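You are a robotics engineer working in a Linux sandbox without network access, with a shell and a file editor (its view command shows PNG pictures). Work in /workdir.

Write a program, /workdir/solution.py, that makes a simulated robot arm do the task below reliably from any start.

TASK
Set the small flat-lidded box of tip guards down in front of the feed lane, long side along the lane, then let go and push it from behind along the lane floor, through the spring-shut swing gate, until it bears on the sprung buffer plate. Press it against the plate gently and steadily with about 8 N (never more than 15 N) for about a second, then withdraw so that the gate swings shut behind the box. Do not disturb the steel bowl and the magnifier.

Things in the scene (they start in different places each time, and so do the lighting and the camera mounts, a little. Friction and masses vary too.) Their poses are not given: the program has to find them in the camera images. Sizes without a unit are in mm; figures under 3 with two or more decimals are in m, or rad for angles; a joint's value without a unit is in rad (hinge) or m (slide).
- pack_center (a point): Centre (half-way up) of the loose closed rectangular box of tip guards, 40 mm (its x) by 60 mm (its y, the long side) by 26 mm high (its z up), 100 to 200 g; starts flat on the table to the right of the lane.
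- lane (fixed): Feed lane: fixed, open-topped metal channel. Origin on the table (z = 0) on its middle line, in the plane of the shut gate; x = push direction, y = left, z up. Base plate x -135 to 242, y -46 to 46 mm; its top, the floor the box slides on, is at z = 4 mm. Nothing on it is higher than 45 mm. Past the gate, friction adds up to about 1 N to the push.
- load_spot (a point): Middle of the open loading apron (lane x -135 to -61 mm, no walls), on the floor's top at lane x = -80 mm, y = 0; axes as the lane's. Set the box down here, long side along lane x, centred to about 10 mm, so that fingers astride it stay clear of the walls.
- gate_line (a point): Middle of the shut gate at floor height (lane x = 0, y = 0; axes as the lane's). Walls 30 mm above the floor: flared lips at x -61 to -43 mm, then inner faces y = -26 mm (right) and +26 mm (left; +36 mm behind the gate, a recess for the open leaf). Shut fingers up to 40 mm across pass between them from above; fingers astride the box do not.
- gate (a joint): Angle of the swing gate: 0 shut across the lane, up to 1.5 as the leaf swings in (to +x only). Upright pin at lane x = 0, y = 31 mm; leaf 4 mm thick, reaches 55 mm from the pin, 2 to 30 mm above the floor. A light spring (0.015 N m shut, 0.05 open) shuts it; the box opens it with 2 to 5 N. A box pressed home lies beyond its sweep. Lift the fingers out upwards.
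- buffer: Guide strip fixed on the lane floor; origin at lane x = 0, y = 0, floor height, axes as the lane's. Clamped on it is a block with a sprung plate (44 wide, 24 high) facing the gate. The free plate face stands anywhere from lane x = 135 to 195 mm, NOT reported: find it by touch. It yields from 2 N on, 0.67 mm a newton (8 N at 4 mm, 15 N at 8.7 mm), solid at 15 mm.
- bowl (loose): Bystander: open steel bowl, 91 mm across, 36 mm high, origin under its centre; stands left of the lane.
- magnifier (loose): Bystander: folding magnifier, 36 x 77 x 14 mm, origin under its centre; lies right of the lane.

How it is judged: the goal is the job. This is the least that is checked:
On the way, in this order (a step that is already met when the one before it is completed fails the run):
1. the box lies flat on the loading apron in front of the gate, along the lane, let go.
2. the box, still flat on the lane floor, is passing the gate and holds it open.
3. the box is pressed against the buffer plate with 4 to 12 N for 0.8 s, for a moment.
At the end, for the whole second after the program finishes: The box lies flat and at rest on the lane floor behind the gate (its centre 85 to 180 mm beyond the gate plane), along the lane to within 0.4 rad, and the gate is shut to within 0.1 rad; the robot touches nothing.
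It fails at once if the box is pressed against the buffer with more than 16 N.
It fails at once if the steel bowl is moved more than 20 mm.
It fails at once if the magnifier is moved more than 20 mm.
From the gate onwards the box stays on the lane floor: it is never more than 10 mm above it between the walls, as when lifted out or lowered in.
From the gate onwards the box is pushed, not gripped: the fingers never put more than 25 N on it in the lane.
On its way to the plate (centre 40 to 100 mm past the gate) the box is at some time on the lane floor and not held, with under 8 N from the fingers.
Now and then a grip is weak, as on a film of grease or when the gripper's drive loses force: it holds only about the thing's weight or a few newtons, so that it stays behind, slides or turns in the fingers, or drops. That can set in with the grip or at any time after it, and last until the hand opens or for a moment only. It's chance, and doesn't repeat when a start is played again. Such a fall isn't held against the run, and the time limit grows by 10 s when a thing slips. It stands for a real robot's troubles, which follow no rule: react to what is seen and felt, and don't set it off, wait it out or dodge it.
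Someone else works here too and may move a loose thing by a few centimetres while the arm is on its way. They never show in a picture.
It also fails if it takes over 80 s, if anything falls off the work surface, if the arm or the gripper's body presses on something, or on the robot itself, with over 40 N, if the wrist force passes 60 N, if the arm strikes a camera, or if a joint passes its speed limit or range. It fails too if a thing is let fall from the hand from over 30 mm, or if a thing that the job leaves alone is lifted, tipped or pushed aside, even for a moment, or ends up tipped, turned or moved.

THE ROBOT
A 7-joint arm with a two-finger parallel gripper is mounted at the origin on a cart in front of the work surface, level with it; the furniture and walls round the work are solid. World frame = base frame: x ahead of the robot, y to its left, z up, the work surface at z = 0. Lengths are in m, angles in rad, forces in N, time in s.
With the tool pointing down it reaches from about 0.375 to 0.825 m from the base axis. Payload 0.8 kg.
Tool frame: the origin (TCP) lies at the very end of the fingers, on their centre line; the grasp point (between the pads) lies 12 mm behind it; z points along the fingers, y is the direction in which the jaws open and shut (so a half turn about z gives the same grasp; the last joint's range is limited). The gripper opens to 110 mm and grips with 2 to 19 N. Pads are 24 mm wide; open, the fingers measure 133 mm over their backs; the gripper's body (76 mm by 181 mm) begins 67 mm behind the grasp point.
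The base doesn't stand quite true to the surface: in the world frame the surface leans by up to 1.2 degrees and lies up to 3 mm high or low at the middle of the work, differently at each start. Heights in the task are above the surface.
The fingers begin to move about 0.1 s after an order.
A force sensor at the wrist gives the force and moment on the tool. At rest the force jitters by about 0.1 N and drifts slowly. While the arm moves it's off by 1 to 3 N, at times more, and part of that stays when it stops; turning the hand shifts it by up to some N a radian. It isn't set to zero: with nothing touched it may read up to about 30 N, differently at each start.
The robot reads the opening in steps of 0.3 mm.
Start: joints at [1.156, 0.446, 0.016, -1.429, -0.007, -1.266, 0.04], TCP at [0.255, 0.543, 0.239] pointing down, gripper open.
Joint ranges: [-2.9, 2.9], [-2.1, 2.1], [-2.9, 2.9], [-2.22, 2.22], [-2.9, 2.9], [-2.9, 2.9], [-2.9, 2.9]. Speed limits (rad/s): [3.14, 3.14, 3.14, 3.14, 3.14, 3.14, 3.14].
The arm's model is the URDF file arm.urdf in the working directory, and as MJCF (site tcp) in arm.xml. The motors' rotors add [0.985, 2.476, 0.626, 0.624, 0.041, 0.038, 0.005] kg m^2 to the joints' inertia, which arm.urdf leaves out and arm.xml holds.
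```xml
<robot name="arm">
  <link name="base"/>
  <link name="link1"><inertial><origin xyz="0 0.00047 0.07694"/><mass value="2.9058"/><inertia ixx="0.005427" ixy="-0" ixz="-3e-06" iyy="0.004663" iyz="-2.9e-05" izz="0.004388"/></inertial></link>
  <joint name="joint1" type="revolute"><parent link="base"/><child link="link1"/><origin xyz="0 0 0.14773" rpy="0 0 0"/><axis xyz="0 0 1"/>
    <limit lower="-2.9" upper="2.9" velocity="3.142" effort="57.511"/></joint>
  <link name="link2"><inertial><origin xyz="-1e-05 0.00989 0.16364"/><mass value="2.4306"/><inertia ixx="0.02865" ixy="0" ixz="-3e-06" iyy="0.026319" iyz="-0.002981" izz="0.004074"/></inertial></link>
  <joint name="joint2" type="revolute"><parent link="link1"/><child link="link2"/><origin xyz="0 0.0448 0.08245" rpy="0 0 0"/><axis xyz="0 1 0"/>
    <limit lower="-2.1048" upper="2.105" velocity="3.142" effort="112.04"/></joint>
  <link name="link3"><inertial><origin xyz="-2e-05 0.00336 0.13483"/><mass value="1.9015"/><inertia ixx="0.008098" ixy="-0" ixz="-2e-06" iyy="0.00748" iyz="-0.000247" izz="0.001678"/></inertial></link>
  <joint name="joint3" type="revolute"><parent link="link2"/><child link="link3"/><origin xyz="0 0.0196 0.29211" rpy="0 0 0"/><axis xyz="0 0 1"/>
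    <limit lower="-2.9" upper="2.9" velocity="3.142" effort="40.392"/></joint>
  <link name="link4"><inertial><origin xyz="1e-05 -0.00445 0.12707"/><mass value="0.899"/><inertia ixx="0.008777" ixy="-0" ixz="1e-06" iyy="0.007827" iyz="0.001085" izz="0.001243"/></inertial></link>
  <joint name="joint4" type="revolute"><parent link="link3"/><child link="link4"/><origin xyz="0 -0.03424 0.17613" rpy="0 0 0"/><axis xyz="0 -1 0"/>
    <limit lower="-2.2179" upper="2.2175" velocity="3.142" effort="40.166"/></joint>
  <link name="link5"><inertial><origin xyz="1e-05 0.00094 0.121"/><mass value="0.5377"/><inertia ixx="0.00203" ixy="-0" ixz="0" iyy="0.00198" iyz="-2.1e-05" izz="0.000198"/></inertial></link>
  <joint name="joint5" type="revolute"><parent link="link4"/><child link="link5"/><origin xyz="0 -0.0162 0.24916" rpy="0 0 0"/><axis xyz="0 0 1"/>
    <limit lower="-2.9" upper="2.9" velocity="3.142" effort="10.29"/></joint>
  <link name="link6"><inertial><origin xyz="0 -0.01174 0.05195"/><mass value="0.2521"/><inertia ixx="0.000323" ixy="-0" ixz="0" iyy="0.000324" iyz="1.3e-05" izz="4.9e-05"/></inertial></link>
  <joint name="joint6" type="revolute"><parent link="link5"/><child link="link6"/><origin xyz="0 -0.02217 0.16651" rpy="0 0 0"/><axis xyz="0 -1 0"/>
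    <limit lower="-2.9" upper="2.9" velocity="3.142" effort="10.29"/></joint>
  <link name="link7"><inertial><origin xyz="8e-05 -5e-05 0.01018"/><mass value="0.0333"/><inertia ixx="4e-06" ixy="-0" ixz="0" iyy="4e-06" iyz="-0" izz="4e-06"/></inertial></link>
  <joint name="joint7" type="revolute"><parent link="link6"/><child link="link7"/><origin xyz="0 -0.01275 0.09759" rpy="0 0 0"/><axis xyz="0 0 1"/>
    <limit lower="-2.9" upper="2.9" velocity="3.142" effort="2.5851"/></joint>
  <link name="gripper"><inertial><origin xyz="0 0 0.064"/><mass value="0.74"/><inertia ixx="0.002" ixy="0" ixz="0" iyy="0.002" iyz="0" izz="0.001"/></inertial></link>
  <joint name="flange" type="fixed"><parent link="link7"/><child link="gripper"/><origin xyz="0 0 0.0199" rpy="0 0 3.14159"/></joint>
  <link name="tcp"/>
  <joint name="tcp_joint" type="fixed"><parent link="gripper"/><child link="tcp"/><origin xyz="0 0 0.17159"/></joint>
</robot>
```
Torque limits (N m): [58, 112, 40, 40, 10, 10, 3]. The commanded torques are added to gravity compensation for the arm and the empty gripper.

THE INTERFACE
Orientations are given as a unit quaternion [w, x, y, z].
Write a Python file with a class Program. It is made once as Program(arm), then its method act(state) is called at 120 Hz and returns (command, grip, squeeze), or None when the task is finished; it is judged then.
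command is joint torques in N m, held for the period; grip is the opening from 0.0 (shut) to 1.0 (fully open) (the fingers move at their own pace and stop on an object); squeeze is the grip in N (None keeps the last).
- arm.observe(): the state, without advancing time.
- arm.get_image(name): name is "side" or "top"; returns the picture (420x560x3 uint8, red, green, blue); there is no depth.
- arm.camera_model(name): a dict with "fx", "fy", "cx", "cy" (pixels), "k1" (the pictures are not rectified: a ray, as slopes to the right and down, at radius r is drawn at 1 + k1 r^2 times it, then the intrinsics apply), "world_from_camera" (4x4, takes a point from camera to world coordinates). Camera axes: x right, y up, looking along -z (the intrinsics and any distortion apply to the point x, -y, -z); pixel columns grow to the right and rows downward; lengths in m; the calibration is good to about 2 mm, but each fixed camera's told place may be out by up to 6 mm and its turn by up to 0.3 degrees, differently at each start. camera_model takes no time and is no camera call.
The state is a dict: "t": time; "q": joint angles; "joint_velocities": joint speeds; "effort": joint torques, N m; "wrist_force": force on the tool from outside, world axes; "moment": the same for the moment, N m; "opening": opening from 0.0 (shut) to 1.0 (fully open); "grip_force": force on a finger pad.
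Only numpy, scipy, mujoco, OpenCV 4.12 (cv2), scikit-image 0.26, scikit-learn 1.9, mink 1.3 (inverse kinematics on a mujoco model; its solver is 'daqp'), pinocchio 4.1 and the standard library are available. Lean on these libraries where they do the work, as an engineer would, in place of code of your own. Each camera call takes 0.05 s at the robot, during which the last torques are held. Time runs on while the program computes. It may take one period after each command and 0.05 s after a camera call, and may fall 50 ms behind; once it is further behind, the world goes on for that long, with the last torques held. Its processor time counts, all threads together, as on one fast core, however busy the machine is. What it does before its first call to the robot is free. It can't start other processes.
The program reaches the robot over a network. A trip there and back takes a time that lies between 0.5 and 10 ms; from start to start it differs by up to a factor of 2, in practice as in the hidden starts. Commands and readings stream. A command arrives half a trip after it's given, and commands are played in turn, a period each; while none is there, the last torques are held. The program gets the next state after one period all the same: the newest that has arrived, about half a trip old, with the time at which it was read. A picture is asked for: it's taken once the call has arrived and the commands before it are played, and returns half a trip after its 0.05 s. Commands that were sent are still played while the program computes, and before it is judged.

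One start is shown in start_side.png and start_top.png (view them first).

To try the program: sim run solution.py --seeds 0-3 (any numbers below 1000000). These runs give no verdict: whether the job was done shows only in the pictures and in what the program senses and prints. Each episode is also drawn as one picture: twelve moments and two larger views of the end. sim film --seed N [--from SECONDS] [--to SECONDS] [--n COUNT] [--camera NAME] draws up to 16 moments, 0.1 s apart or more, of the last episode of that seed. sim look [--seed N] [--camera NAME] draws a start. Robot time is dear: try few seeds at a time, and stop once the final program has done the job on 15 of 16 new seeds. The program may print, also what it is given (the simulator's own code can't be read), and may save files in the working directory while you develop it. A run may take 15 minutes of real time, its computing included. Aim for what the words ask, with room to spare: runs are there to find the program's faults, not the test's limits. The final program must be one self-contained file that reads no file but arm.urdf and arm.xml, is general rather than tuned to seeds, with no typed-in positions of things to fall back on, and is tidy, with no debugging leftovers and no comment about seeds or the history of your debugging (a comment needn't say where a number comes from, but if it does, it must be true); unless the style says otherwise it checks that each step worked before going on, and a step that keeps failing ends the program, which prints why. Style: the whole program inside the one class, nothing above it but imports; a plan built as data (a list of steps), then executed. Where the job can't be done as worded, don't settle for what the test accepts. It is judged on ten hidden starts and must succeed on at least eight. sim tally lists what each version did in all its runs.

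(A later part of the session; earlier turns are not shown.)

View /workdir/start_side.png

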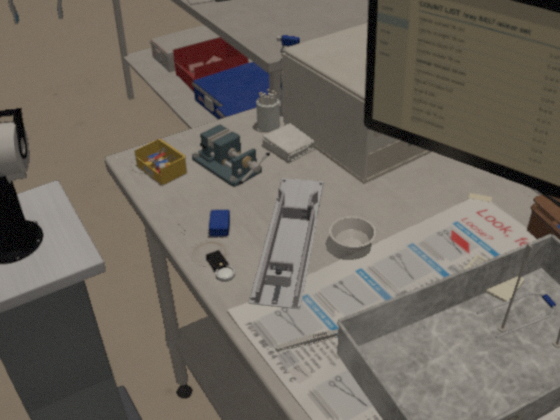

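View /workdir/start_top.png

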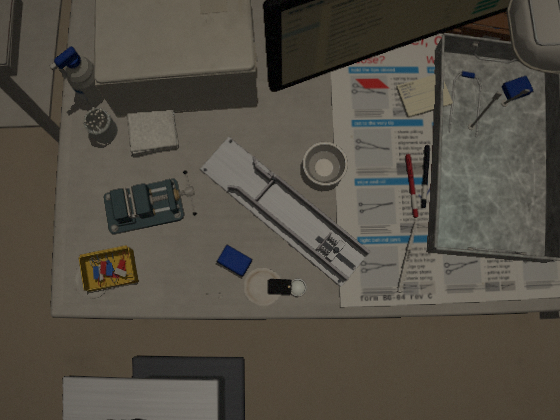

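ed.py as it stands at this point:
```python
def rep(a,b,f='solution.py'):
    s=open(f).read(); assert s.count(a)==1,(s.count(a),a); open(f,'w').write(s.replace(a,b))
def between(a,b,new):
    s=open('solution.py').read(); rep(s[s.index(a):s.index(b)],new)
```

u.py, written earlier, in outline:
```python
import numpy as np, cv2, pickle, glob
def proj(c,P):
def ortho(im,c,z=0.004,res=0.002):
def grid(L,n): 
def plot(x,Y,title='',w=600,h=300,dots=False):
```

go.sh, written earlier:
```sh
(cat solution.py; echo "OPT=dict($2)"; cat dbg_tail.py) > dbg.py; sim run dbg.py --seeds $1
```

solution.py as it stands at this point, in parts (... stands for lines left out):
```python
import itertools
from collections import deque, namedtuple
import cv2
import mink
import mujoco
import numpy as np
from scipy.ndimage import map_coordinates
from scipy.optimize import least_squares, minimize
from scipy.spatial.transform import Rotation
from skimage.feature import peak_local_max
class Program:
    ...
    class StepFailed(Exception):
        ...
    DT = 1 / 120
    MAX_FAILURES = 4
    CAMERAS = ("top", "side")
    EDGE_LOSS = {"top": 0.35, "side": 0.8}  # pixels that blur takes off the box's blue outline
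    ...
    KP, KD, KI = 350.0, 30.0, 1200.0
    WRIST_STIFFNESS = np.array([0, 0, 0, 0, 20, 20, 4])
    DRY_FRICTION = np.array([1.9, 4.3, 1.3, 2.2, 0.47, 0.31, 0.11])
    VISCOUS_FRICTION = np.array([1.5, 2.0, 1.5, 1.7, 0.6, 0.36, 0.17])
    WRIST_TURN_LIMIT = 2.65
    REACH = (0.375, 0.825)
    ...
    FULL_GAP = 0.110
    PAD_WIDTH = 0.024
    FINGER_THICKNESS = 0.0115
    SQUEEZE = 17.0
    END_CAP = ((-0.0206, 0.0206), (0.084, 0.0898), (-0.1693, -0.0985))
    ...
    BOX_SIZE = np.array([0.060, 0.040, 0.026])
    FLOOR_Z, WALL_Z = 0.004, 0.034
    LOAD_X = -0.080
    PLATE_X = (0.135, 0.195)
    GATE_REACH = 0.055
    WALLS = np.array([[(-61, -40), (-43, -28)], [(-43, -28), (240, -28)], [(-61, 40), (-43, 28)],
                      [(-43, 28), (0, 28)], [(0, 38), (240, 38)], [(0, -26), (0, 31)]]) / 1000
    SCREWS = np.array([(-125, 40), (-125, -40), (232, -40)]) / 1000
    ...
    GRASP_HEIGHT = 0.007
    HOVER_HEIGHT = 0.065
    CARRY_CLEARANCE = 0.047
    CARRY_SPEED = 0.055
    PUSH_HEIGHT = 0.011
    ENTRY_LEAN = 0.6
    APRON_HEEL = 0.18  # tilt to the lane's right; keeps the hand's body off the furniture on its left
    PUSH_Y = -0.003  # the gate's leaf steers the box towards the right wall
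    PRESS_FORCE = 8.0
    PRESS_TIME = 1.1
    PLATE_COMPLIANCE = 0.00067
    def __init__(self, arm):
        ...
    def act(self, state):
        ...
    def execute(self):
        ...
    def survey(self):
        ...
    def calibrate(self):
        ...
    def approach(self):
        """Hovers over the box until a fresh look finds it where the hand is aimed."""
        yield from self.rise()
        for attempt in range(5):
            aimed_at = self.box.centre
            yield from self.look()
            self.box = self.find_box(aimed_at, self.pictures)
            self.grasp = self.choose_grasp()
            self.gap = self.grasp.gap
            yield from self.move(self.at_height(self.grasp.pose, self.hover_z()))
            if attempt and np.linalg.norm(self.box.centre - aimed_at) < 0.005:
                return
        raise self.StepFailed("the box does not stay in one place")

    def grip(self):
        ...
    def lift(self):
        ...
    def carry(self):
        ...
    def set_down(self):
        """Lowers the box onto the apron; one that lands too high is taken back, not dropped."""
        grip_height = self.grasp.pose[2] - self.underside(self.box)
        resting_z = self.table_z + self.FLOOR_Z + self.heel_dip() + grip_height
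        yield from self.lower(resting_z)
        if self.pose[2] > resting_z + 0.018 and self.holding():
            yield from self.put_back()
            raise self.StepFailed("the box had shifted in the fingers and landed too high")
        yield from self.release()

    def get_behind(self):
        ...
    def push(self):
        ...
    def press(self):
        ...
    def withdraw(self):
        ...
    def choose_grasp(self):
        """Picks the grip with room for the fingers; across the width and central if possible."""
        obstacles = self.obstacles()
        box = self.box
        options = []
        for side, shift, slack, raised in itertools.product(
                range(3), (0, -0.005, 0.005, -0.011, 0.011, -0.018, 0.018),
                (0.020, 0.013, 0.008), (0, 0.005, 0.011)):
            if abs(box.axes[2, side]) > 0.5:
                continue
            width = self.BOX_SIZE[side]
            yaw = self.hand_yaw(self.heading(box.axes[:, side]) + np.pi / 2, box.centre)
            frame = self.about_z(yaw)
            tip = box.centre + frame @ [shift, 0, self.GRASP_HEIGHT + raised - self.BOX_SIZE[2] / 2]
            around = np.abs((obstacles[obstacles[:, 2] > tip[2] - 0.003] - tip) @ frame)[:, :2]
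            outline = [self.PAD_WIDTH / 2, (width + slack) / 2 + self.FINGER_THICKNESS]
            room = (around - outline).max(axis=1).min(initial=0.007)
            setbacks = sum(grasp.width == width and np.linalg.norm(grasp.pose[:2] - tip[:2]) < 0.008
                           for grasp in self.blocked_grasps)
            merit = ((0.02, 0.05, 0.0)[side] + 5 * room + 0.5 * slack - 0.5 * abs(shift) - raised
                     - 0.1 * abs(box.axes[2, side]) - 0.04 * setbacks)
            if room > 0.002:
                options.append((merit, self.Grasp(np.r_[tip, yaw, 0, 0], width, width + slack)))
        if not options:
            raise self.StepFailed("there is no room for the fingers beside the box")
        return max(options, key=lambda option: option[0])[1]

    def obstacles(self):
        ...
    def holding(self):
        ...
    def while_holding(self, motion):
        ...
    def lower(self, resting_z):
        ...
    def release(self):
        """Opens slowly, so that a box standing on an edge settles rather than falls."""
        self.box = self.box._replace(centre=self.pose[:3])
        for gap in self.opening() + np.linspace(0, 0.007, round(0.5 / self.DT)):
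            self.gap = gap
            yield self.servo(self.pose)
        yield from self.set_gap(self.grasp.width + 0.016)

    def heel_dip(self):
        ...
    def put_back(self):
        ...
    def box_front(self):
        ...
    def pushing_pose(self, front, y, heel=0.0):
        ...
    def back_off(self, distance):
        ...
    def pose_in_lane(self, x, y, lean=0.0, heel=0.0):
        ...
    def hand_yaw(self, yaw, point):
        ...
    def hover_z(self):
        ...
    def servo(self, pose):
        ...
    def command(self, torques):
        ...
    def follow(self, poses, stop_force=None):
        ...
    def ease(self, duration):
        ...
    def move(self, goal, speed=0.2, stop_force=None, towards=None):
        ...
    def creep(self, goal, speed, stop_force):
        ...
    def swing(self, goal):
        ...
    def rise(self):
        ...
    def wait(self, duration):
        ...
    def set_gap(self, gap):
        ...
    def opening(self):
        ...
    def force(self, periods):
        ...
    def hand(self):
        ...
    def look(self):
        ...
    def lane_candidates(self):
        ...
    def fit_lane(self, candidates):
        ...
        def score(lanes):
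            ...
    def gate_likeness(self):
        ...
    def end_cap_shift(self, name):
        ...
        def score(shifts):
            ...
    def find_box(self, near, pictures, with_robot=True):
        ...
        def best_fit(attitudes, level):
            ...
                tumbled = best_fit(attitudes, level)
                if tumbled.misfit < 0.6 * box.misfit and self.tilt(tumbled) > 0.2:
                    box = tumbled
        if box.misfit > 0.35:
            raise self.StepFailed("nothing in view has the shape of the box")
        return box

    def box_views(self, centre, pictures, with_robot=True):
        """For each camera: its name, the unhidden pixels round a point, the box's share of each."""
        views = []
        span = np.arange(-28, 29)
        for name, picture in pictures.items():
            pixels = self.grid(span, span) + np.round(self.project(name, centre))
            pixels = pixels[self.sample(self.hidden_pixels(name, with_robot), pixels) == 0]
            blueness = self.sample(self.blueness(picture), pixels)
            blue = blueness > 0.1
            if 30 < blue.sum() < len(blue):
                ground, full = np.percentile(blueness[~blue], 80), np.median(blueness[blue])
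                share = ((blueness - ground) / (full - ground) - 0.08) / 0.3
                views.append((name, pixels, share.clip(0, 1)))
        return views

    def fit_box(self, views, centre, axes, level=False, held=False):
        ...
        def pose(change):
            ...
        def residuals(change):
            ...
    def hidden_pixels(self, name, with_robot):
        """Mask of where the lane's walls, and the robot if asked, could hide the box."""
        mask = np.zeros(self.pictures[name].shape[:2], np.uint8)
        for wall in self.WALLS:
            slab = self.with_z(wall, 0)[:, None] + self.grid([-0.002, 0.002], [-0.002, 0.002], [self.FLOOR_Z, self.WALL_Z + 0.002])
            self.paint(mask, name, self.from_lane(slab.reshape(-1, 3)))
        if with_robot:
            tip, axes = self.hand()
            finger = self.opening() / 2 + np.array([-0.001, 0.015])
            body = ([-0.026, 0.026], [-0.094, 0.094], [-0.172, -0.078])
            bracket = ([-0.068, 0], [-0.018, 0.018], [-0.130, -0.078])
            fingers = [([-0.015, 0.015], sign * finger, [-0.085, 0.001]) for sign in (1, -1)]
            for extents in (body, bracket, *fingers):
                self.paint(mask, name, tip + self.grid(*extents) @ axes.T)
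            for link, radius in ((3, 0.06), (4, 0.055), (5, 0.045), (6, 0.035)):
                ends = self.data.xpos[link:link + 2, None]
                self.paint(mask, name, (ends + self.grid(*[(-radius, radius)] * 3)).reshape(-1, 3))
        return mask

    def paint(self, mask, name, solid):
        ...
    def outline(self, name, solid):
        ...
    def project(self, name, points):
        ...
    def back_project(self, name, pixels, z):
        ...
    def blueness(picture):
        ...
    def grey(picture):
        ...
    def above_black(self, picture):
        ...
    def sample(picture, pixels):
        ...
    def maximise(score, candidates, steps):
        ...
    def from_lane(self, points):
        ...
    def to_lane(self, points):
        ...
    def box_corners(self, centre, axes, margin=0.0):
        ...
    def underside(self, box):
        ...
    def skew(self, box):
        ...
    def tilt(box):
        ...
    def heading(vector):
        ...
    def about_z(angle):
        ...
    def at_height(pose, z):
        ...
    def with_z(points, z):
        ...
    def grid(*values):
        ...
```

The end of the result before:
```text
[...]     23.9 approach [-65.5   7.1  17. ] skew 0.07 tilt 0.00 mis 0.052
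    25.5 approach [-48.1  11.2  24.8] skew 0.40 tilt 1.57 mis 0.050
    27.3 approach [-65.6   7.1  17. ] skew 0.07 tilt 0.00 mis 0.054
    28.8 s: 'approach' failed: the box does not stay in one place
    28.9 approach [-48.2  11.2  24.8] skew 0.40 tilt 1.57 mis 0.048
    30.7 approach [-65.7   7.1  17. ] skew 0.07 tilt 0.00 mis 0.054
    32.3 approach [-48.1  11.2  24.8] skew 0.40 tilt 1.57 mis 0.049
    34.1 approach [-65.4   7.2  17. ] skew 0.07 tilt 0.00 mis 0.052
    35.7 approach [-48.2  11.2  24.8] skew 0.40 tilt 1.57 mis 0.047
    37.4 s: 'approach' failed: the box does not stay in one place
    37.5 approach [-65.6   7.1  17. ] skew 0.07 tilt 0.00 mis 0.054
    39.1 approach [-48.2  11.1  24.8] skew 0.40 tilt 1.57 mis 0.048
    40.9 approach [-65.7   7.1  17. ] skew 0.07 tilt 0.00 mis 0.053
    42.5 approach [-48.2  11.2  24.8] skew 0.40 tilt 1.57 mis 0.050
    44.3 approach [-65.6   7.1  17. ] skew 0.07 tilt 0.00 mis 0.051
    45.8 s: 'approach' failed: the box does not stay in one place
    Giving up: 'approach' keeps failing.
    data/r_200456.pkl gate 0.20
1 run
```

```bash
cd /workdir; python - <<'E'
from ed import *
rep("self.box = self.find_box(aimed_at, self.pictures)","self.box = self.track_box() if attempt else self.find_box(aimed_at, self.pictures)")
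rep("    def box_views",'''    def track_box(self):
        """Refines the known box pose while it still fits, as one view alone can be ambiguous."""
        views = self.box_views(self.box.centre, self.pictures)
        box = self.fit_box(views, self.box.centre, self.box.axes, level=True)
        return box if box.misfit < 0.1 else self.find_box(self.box.centre, self.pictures)

    def box_views''')
rep("""        for wall in self.WALLS:
            slab = self.with_z(wall, 0)[:, None] + self.grid([-0.002, 0.002], [-0.002, 0.002], [self.FLOOR_Z, self.WALL_Z + 0.002])
""","""        post = self.grid([-0.002, 0.002], [-0.002, 0.002], [self.FLOOR_Z, self.WALL_Z + 0.002])
        for wall in self.WALLS:
            slab = self.with_z(wall, 0)[:, None] + post
""")
rep(" + 0.018 and self.holding():"," + 0.018:")
E
sh go.sh 12,18,19,21 drop=-.05,dur=.6 | grep -v drawn
```

```text
seed 12: ran (14.67 s, 1.4 s of it while the program computed)
  peaks (forces smoothed over 0.04 s; joint_speed as a share of its limit): {'wrist_N': 2.47, 'joint_speed': 0.59}
  printed:
    top [-1.9  0.4] 7.4 side [-3.7  0.1] 5.9 3.5 calibrate [  -1.6 -149.6   12.3] skew 0.07 tilt 0.00 mis 0.022
    lane [ 0.521  -0.2231 -2.2614] table -0.7
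    4.2 approach [  -0.7 -150.3   12.7] skew 0.06 tilt 0.00 mis 0.032
    grip 40.1 16.9 gap 0.06 [  -1.7 -150.1    6.3]
    8.5 held d=[-0.3 -0.  -1.4] [  -1.4 -150.4   58.6] skew 0.07 tilt 0.01 mis 0.011
    11.3 s: 'carry' failed: the box slipped out of the fingers
    11.6 approach [-43.2  12.   24.6] skew 0.08 tilt 1.57 mis 0.057
    11.6 s: 'approach' failed: there is no room for the fingers beside the box
    12.1 approach [-42.9  12.   24.7] skew 0.08 tilt 1.57 mis 0.056
    12.1 s: 'approach' failed: there is no room for the fingers beside the box
    12.6 approach [-42.9  12.1  24.7] skew 0.08 tilt 1.57 mis 0.056
    12.6 s: 'approach' failed: there is no room for the fingers beside the box
    13.1 approach [-43.2  12.   24.5] skew 0.08 tilt 1.57 mis 0.057
    13.1 s: 'approach' failed: there is no room for the fingers beside the box
    Giving up: 'approach' keeps failing.
    data/r_200456.pkl gate 0.99
seed 18: ran (14.03 s, 1.34 s of it while the program computed)
  peaks (forces smoothed over 0.04 s; joint_speed as a share of its limit): {'wrist_N': 2.22, 'joint_speed': 0.54}
  printed:
    top [-2.8 -0.8] 6.3 side [-2.4 -2.6] 5.6 3.5 calibrate [  47.5 -133.9   13.8] skew 0.58 tilt 0.00 mis 0.014
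    lane [ 0.5282 -0.2372 -2.2918] table 0.8
    4.2 approach [  47.4 -133.7   12.5] skew 0.59 tilt 0.00 mis 0.022
    grip 40.1 16.9 gap 0.06 [  47.6 -134.5    6.1]
    8.0 held d=[-0.7  0.  -1.3] [  48.  -135.    58.7] skew 0.56 tilt 0.04 mis 0.009
    10.9 s: 'carry' failed: the box slipped out of the fingers
    11.2 approach [-42.6  11.8  24.4] skew 0.27 tilt 1.57 mis 0.026
    11.2 s: 'approach' failed: there is no room for the fingers beside the box
    11.7 approach [-42.6  11.7  24.4] skew 0.27 tilt 1.57 mis 0.025
    11.7 s: 'approach' failed: there is no room for the fingers beside the box
    12.0 approach [-42.5  11.8  24.4] skew 0.27 tilt 1.57 mis 0.026
    12.0 s: 'approach' failed: there is no room for the fingers beside the box
    12.3 approach [-42.5  11.8  24.5] skew 0.27 tilt 1.57 mis 0.025
    12.3 s: 'approach' failed: there is no room for the fingers beside the box
    Giving up: 'approach' keeps failing.
    data/r_185760.pkl gate 0.94
seed 19: ran (13.84 s, 1.45 s of it while the program computed)
  peaks (forces smoothed over 0.04 s; joint_speed as a share of its limit): {'wrist_N': 1.97, 'joint_speed': 0.58}
  printed:
    top [-4.1 -1.6] 6.1 side [-0.1 -0.8] 5.7 3.6 calibrate [  -4.9 -127.8   14.5] skew 0.54 tilt 0.00 mis 0.020
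    lane [ 0.53   -0.2254 -2.3008] table 1.5
    4.2 approach [  -5.5 -128.3   12.9] skew 0.55 tilt 0.00 mis 0.021
    grip 40.1 16.9 gap 0.06 [  -5.2 -128.2    6.5]
    8.1 held d=[-0.3 -0.4 -1.3] [  -4.8 -128.1   58.7] skew 0.52 tilt 0.03 mis 0.011
    10.7 s: 'carry' failed: the box slipped out of the fingers
    10.9 approach [-41.7  11.2  24.8] skew 0.22 tilt 1.57 mis 0.025
    10.9 s: 'approach' failed: there is no room for the fingers beside the box
    11.4 approach [-41.5  11.2  24.9] skew 0.22 tilt 1.57 mis 0.026
    11.4 s: 'approach' failed: there is no room for the fingers beside the box
    11.9 approach [-41.5  11.2  24.8] skew 0.22 tilt 1.57 mis 0.026
    11.9 s: 'approach' failed: there is no room for the fingers beside the box
    12.3 approach [-41.6  11.2  24.8] skew 0.22 tilt 1.57 mis 0.026
    12.3 s: 'approach' failed: there is no room for the fingers beside the box
    Giving up: 'approach' keeps failing.
    data/r_203352.pkl gate 0.83
seed 21: ran (13.91 s, 1.19 s of it while the program computed)
  peaks (forces smoothed over 0.04 s; joint_speed as a share of its limit): {'wrist_N': 1.8, 'joint_speed': 0.56}
  printed:
    top [-2.7 -2.7] 6.2 side [-2.2  3.9] 6.8 3.4 calibrate [  18.8 -116.5   15.7] skew 0.05 tilt 0.00 mis 0.025
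    lane [ 0.5521 -0.244  -2.2866] table 2.7
    4.0 approach [  17.6 -116.4   12.9] skew 0.05 tilt 0.00 mis 0.016
    grip 40.1 16.9 gap 0.06 [  18.6 -116.6    7.5]
    8.2 held d=[-0.  -0.4 -2. ] [  18.9 -116.3   58. ] skew 0.03 tilt 0.04 mis 0.009
    10.7 s: 'carry' failed: the box slipped out of the fingers
    11.0 approach [-34.2  12.4  23.9] skew 0.08 tilt 1.57 mis 0.025
    11.0 s: 'approach' failed: there is no room for the fingers beside the box
    11.5 approach [-33.9  12.4  24. ] skew 0.08 tilt 1.57 mis 0.025
    11.5 s: 'approach' failed: there is no room for the fingers beside the box
    12.0 approach [-34.   12.4  23.9] skew 0.08 tilt 1.57 mis 0.024
    12.0 s: 'approach' failed: there is no room for the fingers beside the box
    12.3 approach [-34.1  12.4  24. ] skew 0.08 tilt 1.57 mis 0.025
    12.3 s: 'approach' failed: there is no room for the fingers beside the box
    Giving up: 'approach' keeps failing.
    data/r_260464.pkl gate 0.53
4 run
```

```bash
cd /workdir; python - <<'E'
from ed import *
rep("(0, 0.005, 0.011)):","(0, 0.005, 0.011, top_edge)):")
rep("""        box = self.box
        options = []
""","""        box = self.box
        # The most a grip can be raised and still have 7 mm of the box between the pads.
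        top_edge = box.centre[2] - self.underside(box) + self.BOX_SIZE[2] / 2 - self.GRASP_HEIGHT - 0.007
        options = []
""")
rep("tip[2] - 0.003]","tip[2] - 0.002]")
E
sh go.sh 12,18,19,21 drop=-.05,dur=.6 | grep -E "^seed.*(ran|stopped)|peaks|failed|grip |Pressed|lies|Giving"
```

```text
seed 12: ran (41.32 s, 0.81 s of it while the program computed)
  peaks (forces smoothed over 0.04 s; joint_speed as a share of its limit): {'wrist_N': 8.82, 'joint_speed': 0.59}
    grip 40.1 17.0 gap 0.06 [  -1.7 -149.8    6.3]
    11.2 s: 'carry' failed: the box slipped out of the fingers
    grip 40.1 16.9 gap 0.06 [-90.   10.4  12.5]
    Pressed with 8.1 N for 1.1 s.
    The box lies 133 mm beyond the shut gate.
seed 18: ran (60.84 s, 1.0 s of it while the program computed)
  peaks (forces smoothed over 0.04 s; joint_speed as a share of its limit): {'wrist_N': 9.19, 'joint_speed': 0.56}
    grip 40.1 16.9 gap 0.06 [  47.6 -134.5    6.1]
    10.9 s: 'carry' failed: the box slipped out of the fingers
    grip 60.1 17.0 gap 0.08 [-40.9  11.9  37.4]
    24.3 s: 'carry' failed: the box lay awkwardly and was set down for a new grip
    grip 40.1 16.9 gap 0.06 [  50.5 -130.5    7.3]
    Pressed with 8.1 N for 1.1 s.
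    The box lies 149 mm beyond the shut gate.
seed 19: ran (59.08 s, 1.09 s of it while the program computed)
  peaks (forces smoothed over 0.04 s; joint_speed as a share of its limit): {'wrist_N': 9.17, 'joint_speed': 0.58}
    grip 40.1 16.9 gap 0.06 [  -5.1 -128.2    6.5]
    10.7 s: 'carry' failed: the box slipped out of the fingers
    grip 59.8 17.0 gap 0.08 [-35.7  11.5  38. ]
    24.2 s: 'carry' failed: the box lay awkwardly and was set down for a new grip
    grip 40.1 16.8 gap 0.06 [  -2.4 -124.     6.9]
    Pressed with 8.2 N for 1.1 s.
    The box lies 131 mm beyond the shut gate.
seed 21: ran (56.97 s, 0.71 s of it while the program computed)
  peaks (forces smoothed over 0.04 s; joint_speed as a share of its limit): {'wrist_N': 8.91, 'joint_speed': 0.56}
    grip 40.1 16.9 gap 0.06 [  18.5 -116.6    7.5]
    10.6 s: 'carry' failed: the box slipped out of the fingers
    grip 59.5 17.0 gap 0.08 [-30.8  12.7  37.1]
    23.1 s: 'carry' failed: the box lay awkwardly and was set down for a new grip
    grip 39.8 17.0 gap 0.06 [  18.  -115.4    6.1]
    Pressed with 8.1 N for 1.1 s.
    The box lies 117 mm beyond the shut gate.
```

```bash
cd /workdir; sim run solution.py --seeds 1000-1007 | grep -v printed: ; sim run solution.py --seeds 1008-1015 | grep -v printed:; python -c "
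from u import *
V=[]
for s in range(1000,1016):
    m=cv2.imread(glob.glob(f'pics/film_*_{s}.png')[0])[790:1030,190:460]; m=cv2.resize(m,None,fx=1.6,fy=1.6); cv2.putText(m,str(s),(3,18),0,.6,(0,255,0)); V.append(m)
cv2.imwrite('m.png',grid(V,4))"
```

View /workdir/m.png

```text
seed 1000: ran (35.53 s, 0.97 s of it while the program computed)
  peaks (forces smoothed over 0.04 s; joint_speed as a share of its limit): {'wrist_N': 8.82, 'joint_speed': 0.52}
    Pressed with 8.1 N for 1.1 s.
    The box lies 116 mm beyond the shut gate.
    Done.
seed 1001: ran (35.02 s, 0.78 s of it while the program computed)
  peaks (forces smoothed over 0.04 s; joint_speed as a share of its limit): {'wrist_N': 8.98, 'joint_speed': 0.58}
    Pressed with 8.1 N for 1.1 s.
    The box lies 113 mm beyond the shut gate.
    Done.
seed 1002: ran (34.87 s, 0.85 s of it while the program computed)
  peaks (forces smoothed over 0.04 s; joint_speed as a share of its limit): {'wrist_N': 8.87, 'joint_speed': 0.58}
    Pressed with 8.1 N for 1.1 s.
    The box lies 105 mm beyond the shut gate.
    Done.
seed 1003: ran (37.01 s, 0.85 s of it while the program computed)
  peaks (forces smoothed over 0.04 s; joint_speed as a share of its limit): {'wrist_N': 8.55, 'joint_speed': 0.52}
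    Pressed with 8.3 N for 1.1 s.
    The box lies 138 mm beyond the shut gate.
    Done.
seed 1004: ran (37.61 s, 0.65 s of it while the program computed)
  peaks (forces smoothed over 0.04 s; joint_speed as a share of its limit): {'wrist_N': 9.05, 'joint_speed': 0.52}
    Pressed with 8.1 N for 1.1 s.
    The box lies 152 mm beyond the shut gate.
    Done.
seed 1005: ran (39.63 s, 0.78 s of it while the program computed)
  peaks (forces smoothed over 0.04 s; joint_speed as a share of its limit): {'wrist_N': 8.94, 'joint_speed': 0.56}
    Pressed with 8.1 N for 1.1 s.
    The box lies 149 mm beyond the shut gate.
    Done.
seed 1006: ran (36.78 s, 0.86 s of it while the program computed)
  peaks (forces smoothed over 0.04 s; joint_speed as a share of its limit): {'wrist_N': 9.0, 'joint_speed': 0.54}
    Pressed with 8.0 N for 1.1 s.
    The box lies 130 mm beyond the shut gate.
    Done.
seed 1007: ran (37.24 s, 0.81 s of it while the program computed)
  peaks (forces smoothed over 0.04 s; joint_speed as a share of its limit): {'wrist_N': 8.8, 'joint_speed': 0.57}
    Pressed with 8.1 N for 1.1 s.
    The box lies 140 mm beyond the shut gate.
    Done.
seed 1000 drawn, picture: /workdir/pics/film_87_1000.png
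seed 1001 drawn, picture: /workdir/pics/film_87_1001.png
seed 1002 drawn, picture: /workdir/pics/film_87_1002.png
seed 1003 drawn, picture: /workdir/pics/film_87_1003.png
seed 1004 drawn, picture: /workdir/pics/film_87_1004.png
seed 1005 drawn, picture: /workdir/pics/film_87_1005.png
seed 1006 drawn, picture: /workdir/pics/film_87_1006.png
seed 1007 drawn, picture: /workdir/pics/film_87_1007.png
8 run
seed 1008: ran (36.93 s, 1.03 s of it while the program computed)
  peaks (forces smoothed over 0.04 s; joint_speed as a share of its limit): {'wrist_N': 8.65, 'joint_speed': 0.54}
    Pressed with 8.1 N for 1.1 s.
    The box lies 131 mm beyond the shut gate.
    Done.
seed 1009: ran (39.95 s, 0.81 s of it while the program computed)
  peaks (forces smoothed over 0.04 s; joint_speed as a share of its limit): {'wrist_N': 8.95, 'joint_speed': 0.55}
    Pressed with 8.1 N for 1.1 s.
    The box lies 152 mm beyond the shut gate.
    Done.
seed 1010: ran (37.65 s, 0.71 s of it while the program computed)
  peaks (forces smoothed over 0.04 s; joint_speed as a share of its limit): {'wrist_N': 8.67, 'joint_speed': 0.53}
    Pressed with 8.1 N for 1.1 s.
    The box lies 148 mm beyond the shut gate.
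    Done.
seed 1011: ran (35.4 s, 0.76 s of it while the program computed)
  peaks (forces smoothed over 0.04 s; joint_speed as a share of its limit): {'wrist_N': 8.42, 'joint_speed': 0.54}
    Pressed with 8.1 N for 1.1 s.
    The box lies 121 mm beyond the shut gate.
    Done.
seed 1012: ran (35.8 s, 0.82 s of it while the program computed)
  peaks (forces smoothed over 0.04 s; joint_speed as a share of its limit): {'wrist_N': 8.66, 'joint_speed': 0.53}
    Pressed with 8.2 N for 1.1 s.
    The box lies 122 mm beyond the shut gate.
    Done.
seed 1013: ran (34.87 s, 0.75 s of it while the program computed)
  peaks (forces smoothed over 0.04 s; joint_speed as a share of its limit): {'wrist_N': 8.61, 'joint_speed': 0.54}
    Pressed with 8.1 N for 1.1 s.
    The box lies 114 mm beyond the shut gate.
    Done.
seed 1014: ran (37.4 s, 1.23 s of it while the program computed)
  peaks (forces smoothed over 0.04 s; joint_speed as a share of its limit): {'wrist_N': 9.03, 'joint_speed': 0.52}
    Pressed with 8.1 N for 1.1 s.
    The box lies 137 mm beyond the shut gate.
    Done.
seed 1015: ran (37.33 s, 0.98 s of it while the program computed)
  peaks (forces smoothed over 0.04 s; joint_speed as a share of its limit): {'wrist_N': 8.74, 'joint_speed': 0.61}
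    Pressed with 8.0 N for 1.1 s.
    The box lies 143 mm beyond the shut gate.
    Done.
seed 1008 drawn, picture: /workdir/pics/film_95_1008.png
seed 1009 drawn, picture: /workdir/pics/film_95_1009.png
seed 1010 drawn, picture: /workdir/pics/film_95_1010.png
seed 1011 drawn, picture: /workdir/pics/film_95_1011.png
seed 1012 drawn, picture: /workdir/pics/film_95_1012.png
seed 1013 drawn, picture: /workdir/pics/film_95_1013.png
seed 1014 drawn, picture: /workdir/pics/film_95_1014.png
seed 1015 drawn, picture: /workdir/pics/film_95_1015.png
8 run
```

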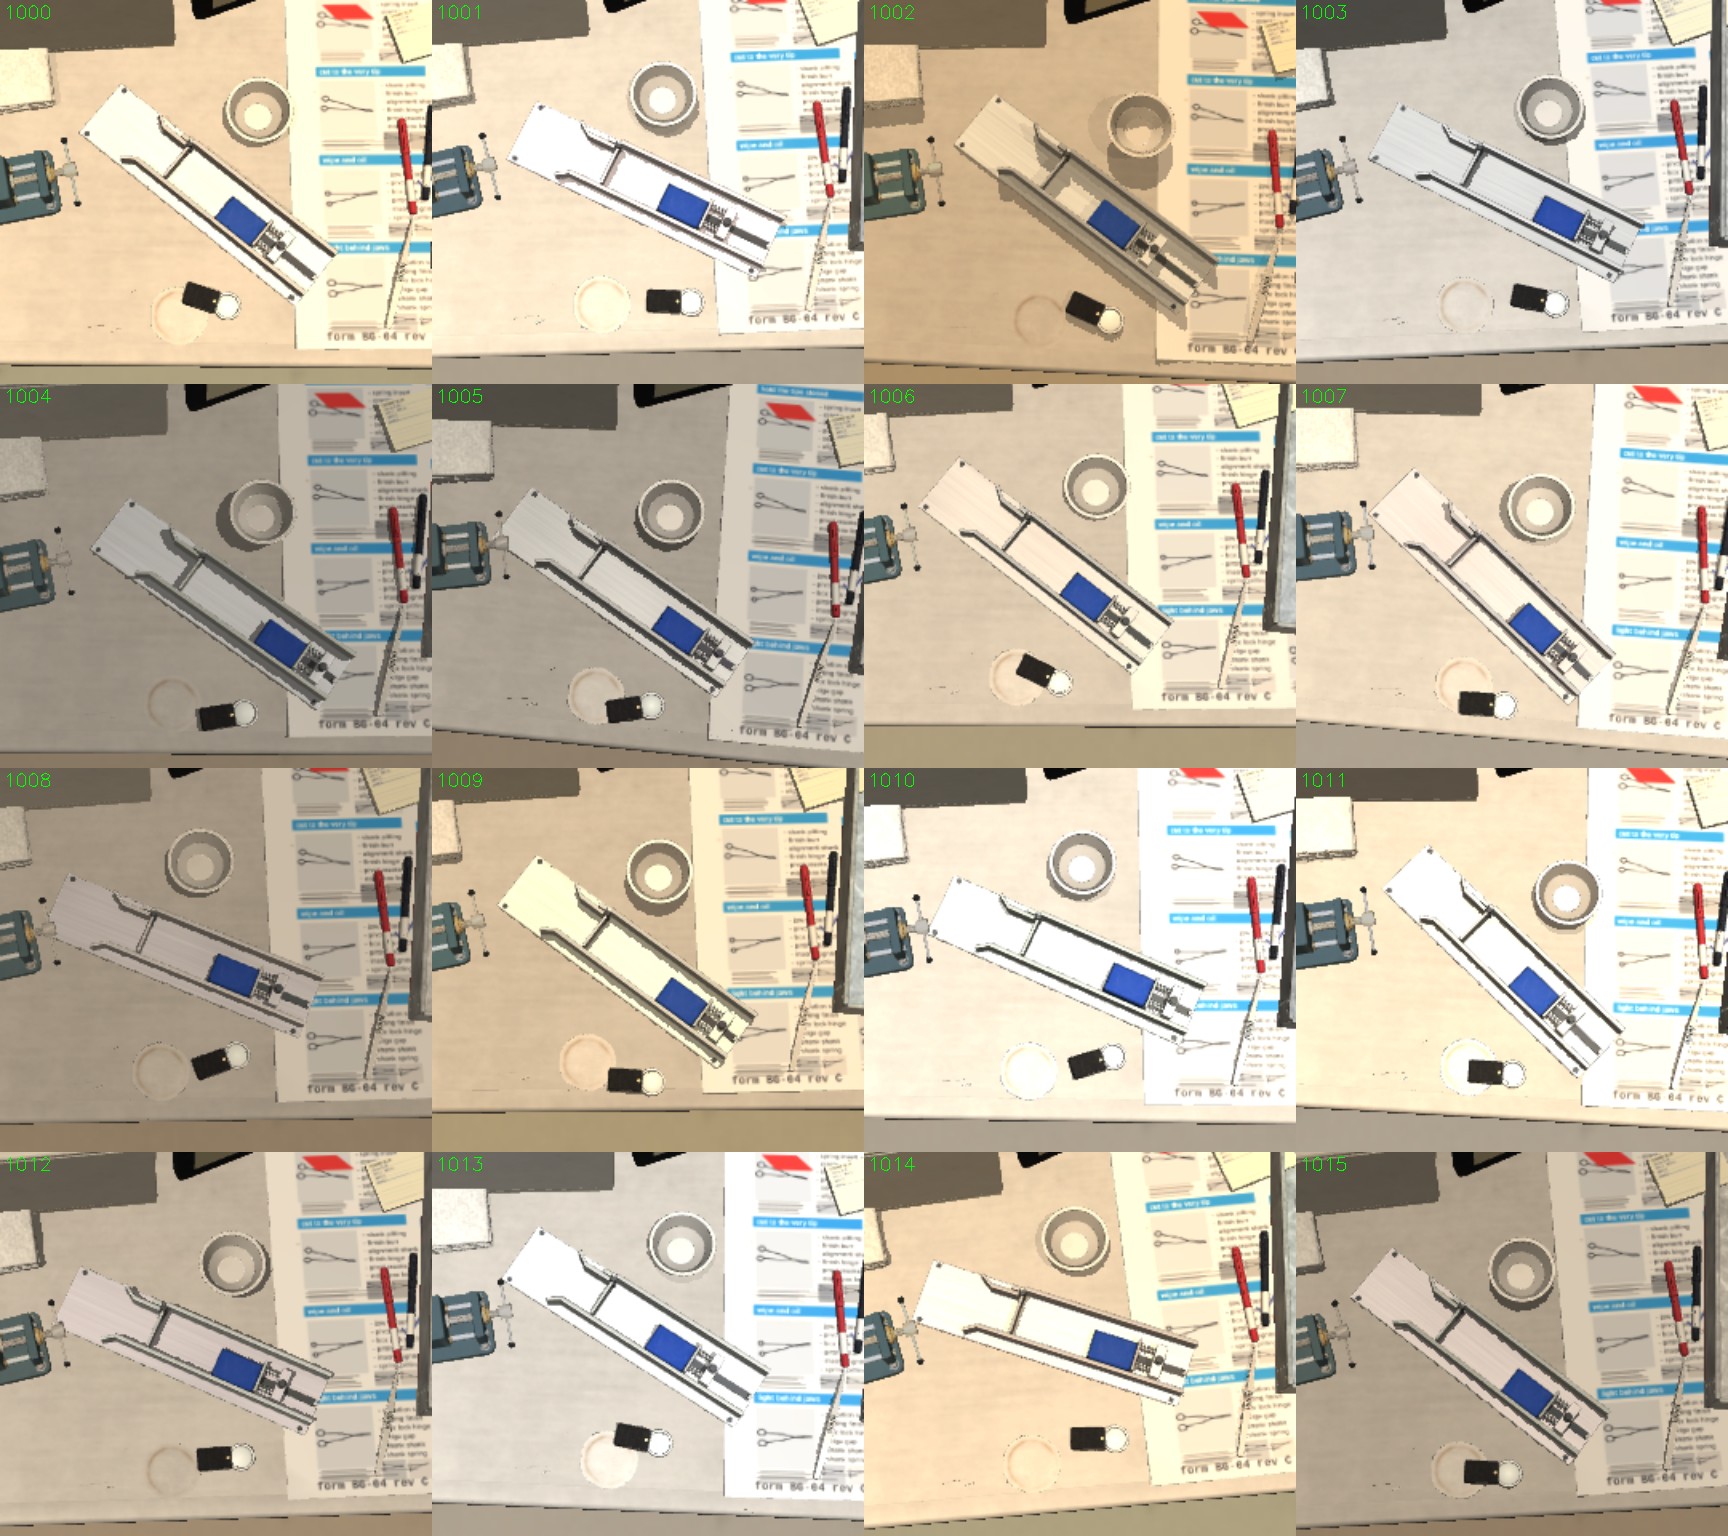

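```bash
cd /workdir; sim tally; python -c "
from u import *
V=[]
for s in range(1000,1016):
    m=cv2.imread(glob.glob(f'pics/film_*_{s}.png')[0]); a=m[:225,:300]; b=m[450:675,900:1200]
    o=a.copy(); o[cv2.absdiff(a,b).max(2)>25]=(0,0,255); V.append(cv2.resize(o[70:180,90:230],None,fx=2.5,fy=2.5))
cv2.imwrite('m.png',grid(V,4))"; mkdir -p dev; for f in *.py *.pkl go.sh z.png m2.png data; do [ $f != solution.py ] && mv $f dev/; done; ls
```

View /workdir/m.png

```text
versions 1-11: 51 runs
version 12, dbg.py: 2 runs, on seeds 3-4; peak wrist force 25 N, highest fall 9 mm, largest shift of a thing to be left alone 0 mm
version 13, dbg.py: 1 runs, on seeds 5; peak wrist force 28 N, highest fall 8 mm, largest shift of a thing to be left alone 0 mm
version 14, dbg.py: 3 runs, on seeds 9-11; peak wrist force 38 N, highest fall 7 mm, largest shift of a thing to be left alone 0 mm
version 15, dbg.py: 1 runs, on seeds 10; peak wrist force 14 N, highest fall 1 mm, largest shift of a thing to be left alone 0 mm
version 16, dbg.py: 3 runs, on seeds 1,10,34; peak wrist force 9 N, highest fall 14 mm, largest shift of a thing to be left alone 0 mm
version 17, dbg.py: 4 runs, on seeds 9,12-14; peak wrist force 12 N, highest fall 7 mm, largest shift of a thing to be left alone 0 mm
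version 18, dbg.py: 4 runs, on seeds 12-15; peak wrist force 15 N, highest fall 9 mm, largest shift of a thing to be left alone 0 mm
version 19, dbg.py: 1 runs, on seeds 12; peak wrist force 9 N, highest fall 0 mm, largest shift of a thing to be left alone 0 mm
version 20, dbg.py: 1 runs, on seeds 12; peak wrist force 2 N, highest fall 7 mm, largest shift of a thing to be left alone 0 mm
version 21, dbg.py: 4 runs, on seeds 12,18-19,21; peak wrist force 2 N, highest fall 6 mm, largest shift of a thing to be left alone 0 mm
version 22, dbg.py: 4 runs, on seeds 12,18-19,21; peak wrist force 9 N, highest fall 8 mm, largest shift of a thing to be left alone 0 mm
version 23, solution.py as it stands: 16 runs, on seeds 1000-1015; peak wrist force 9 N, highest fall 0 mm, largest shift of a thing to be left alone 0 mm
arm.urdf
arm.xml
coarse.npy
dev
m.png
pics
solution.py
start_side.png
start_top.png
```

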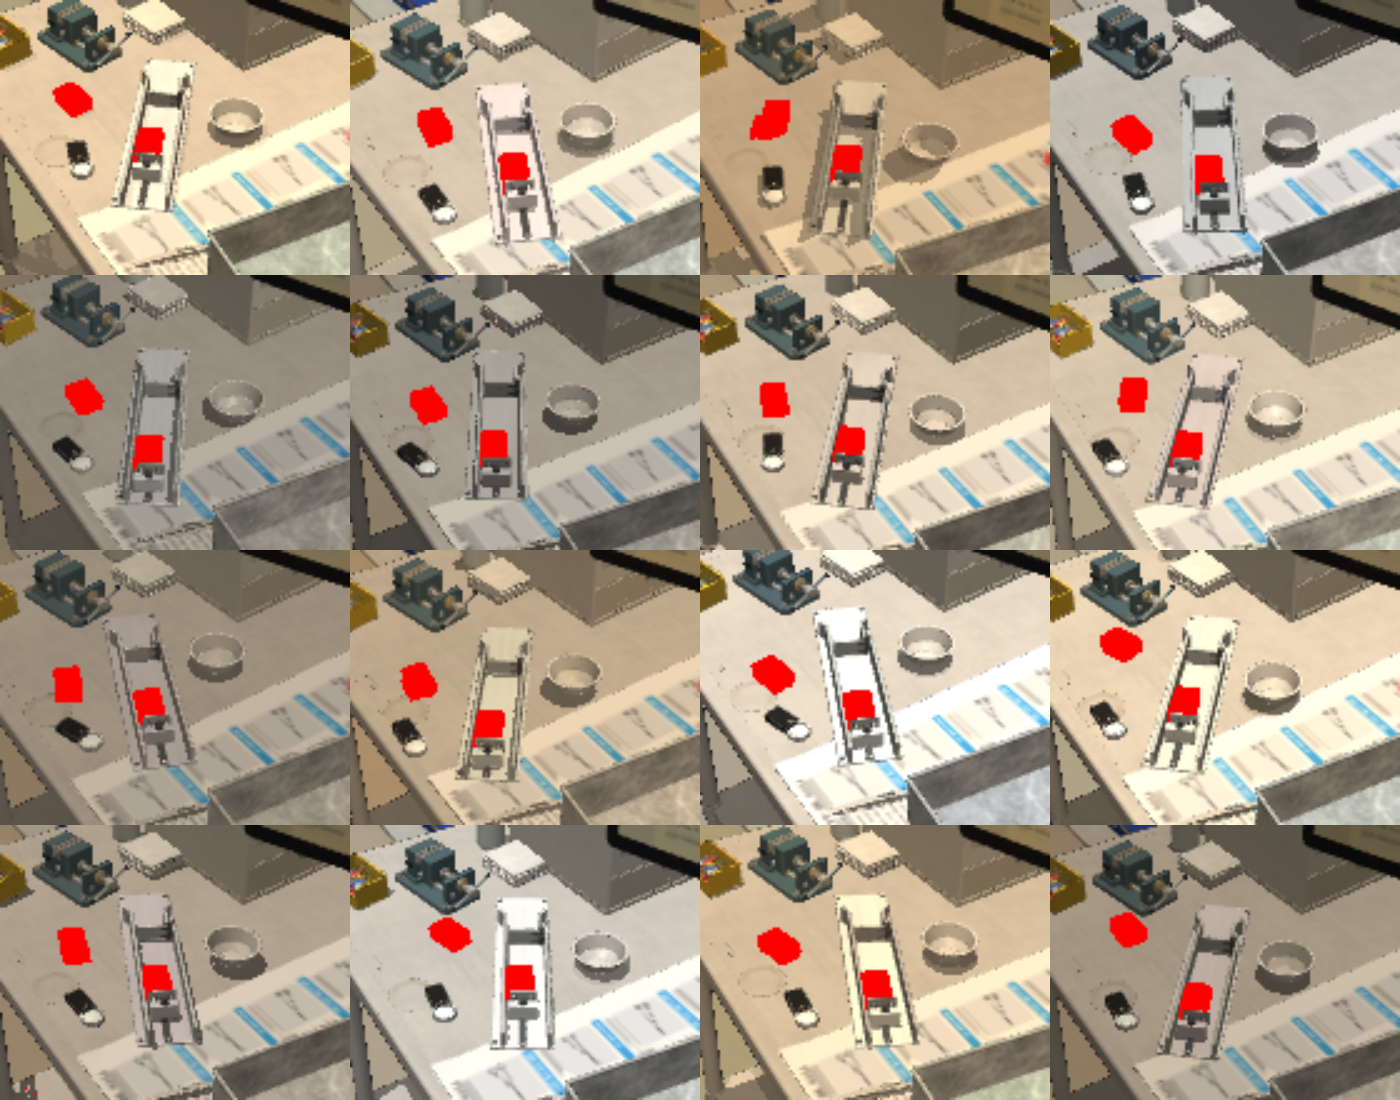

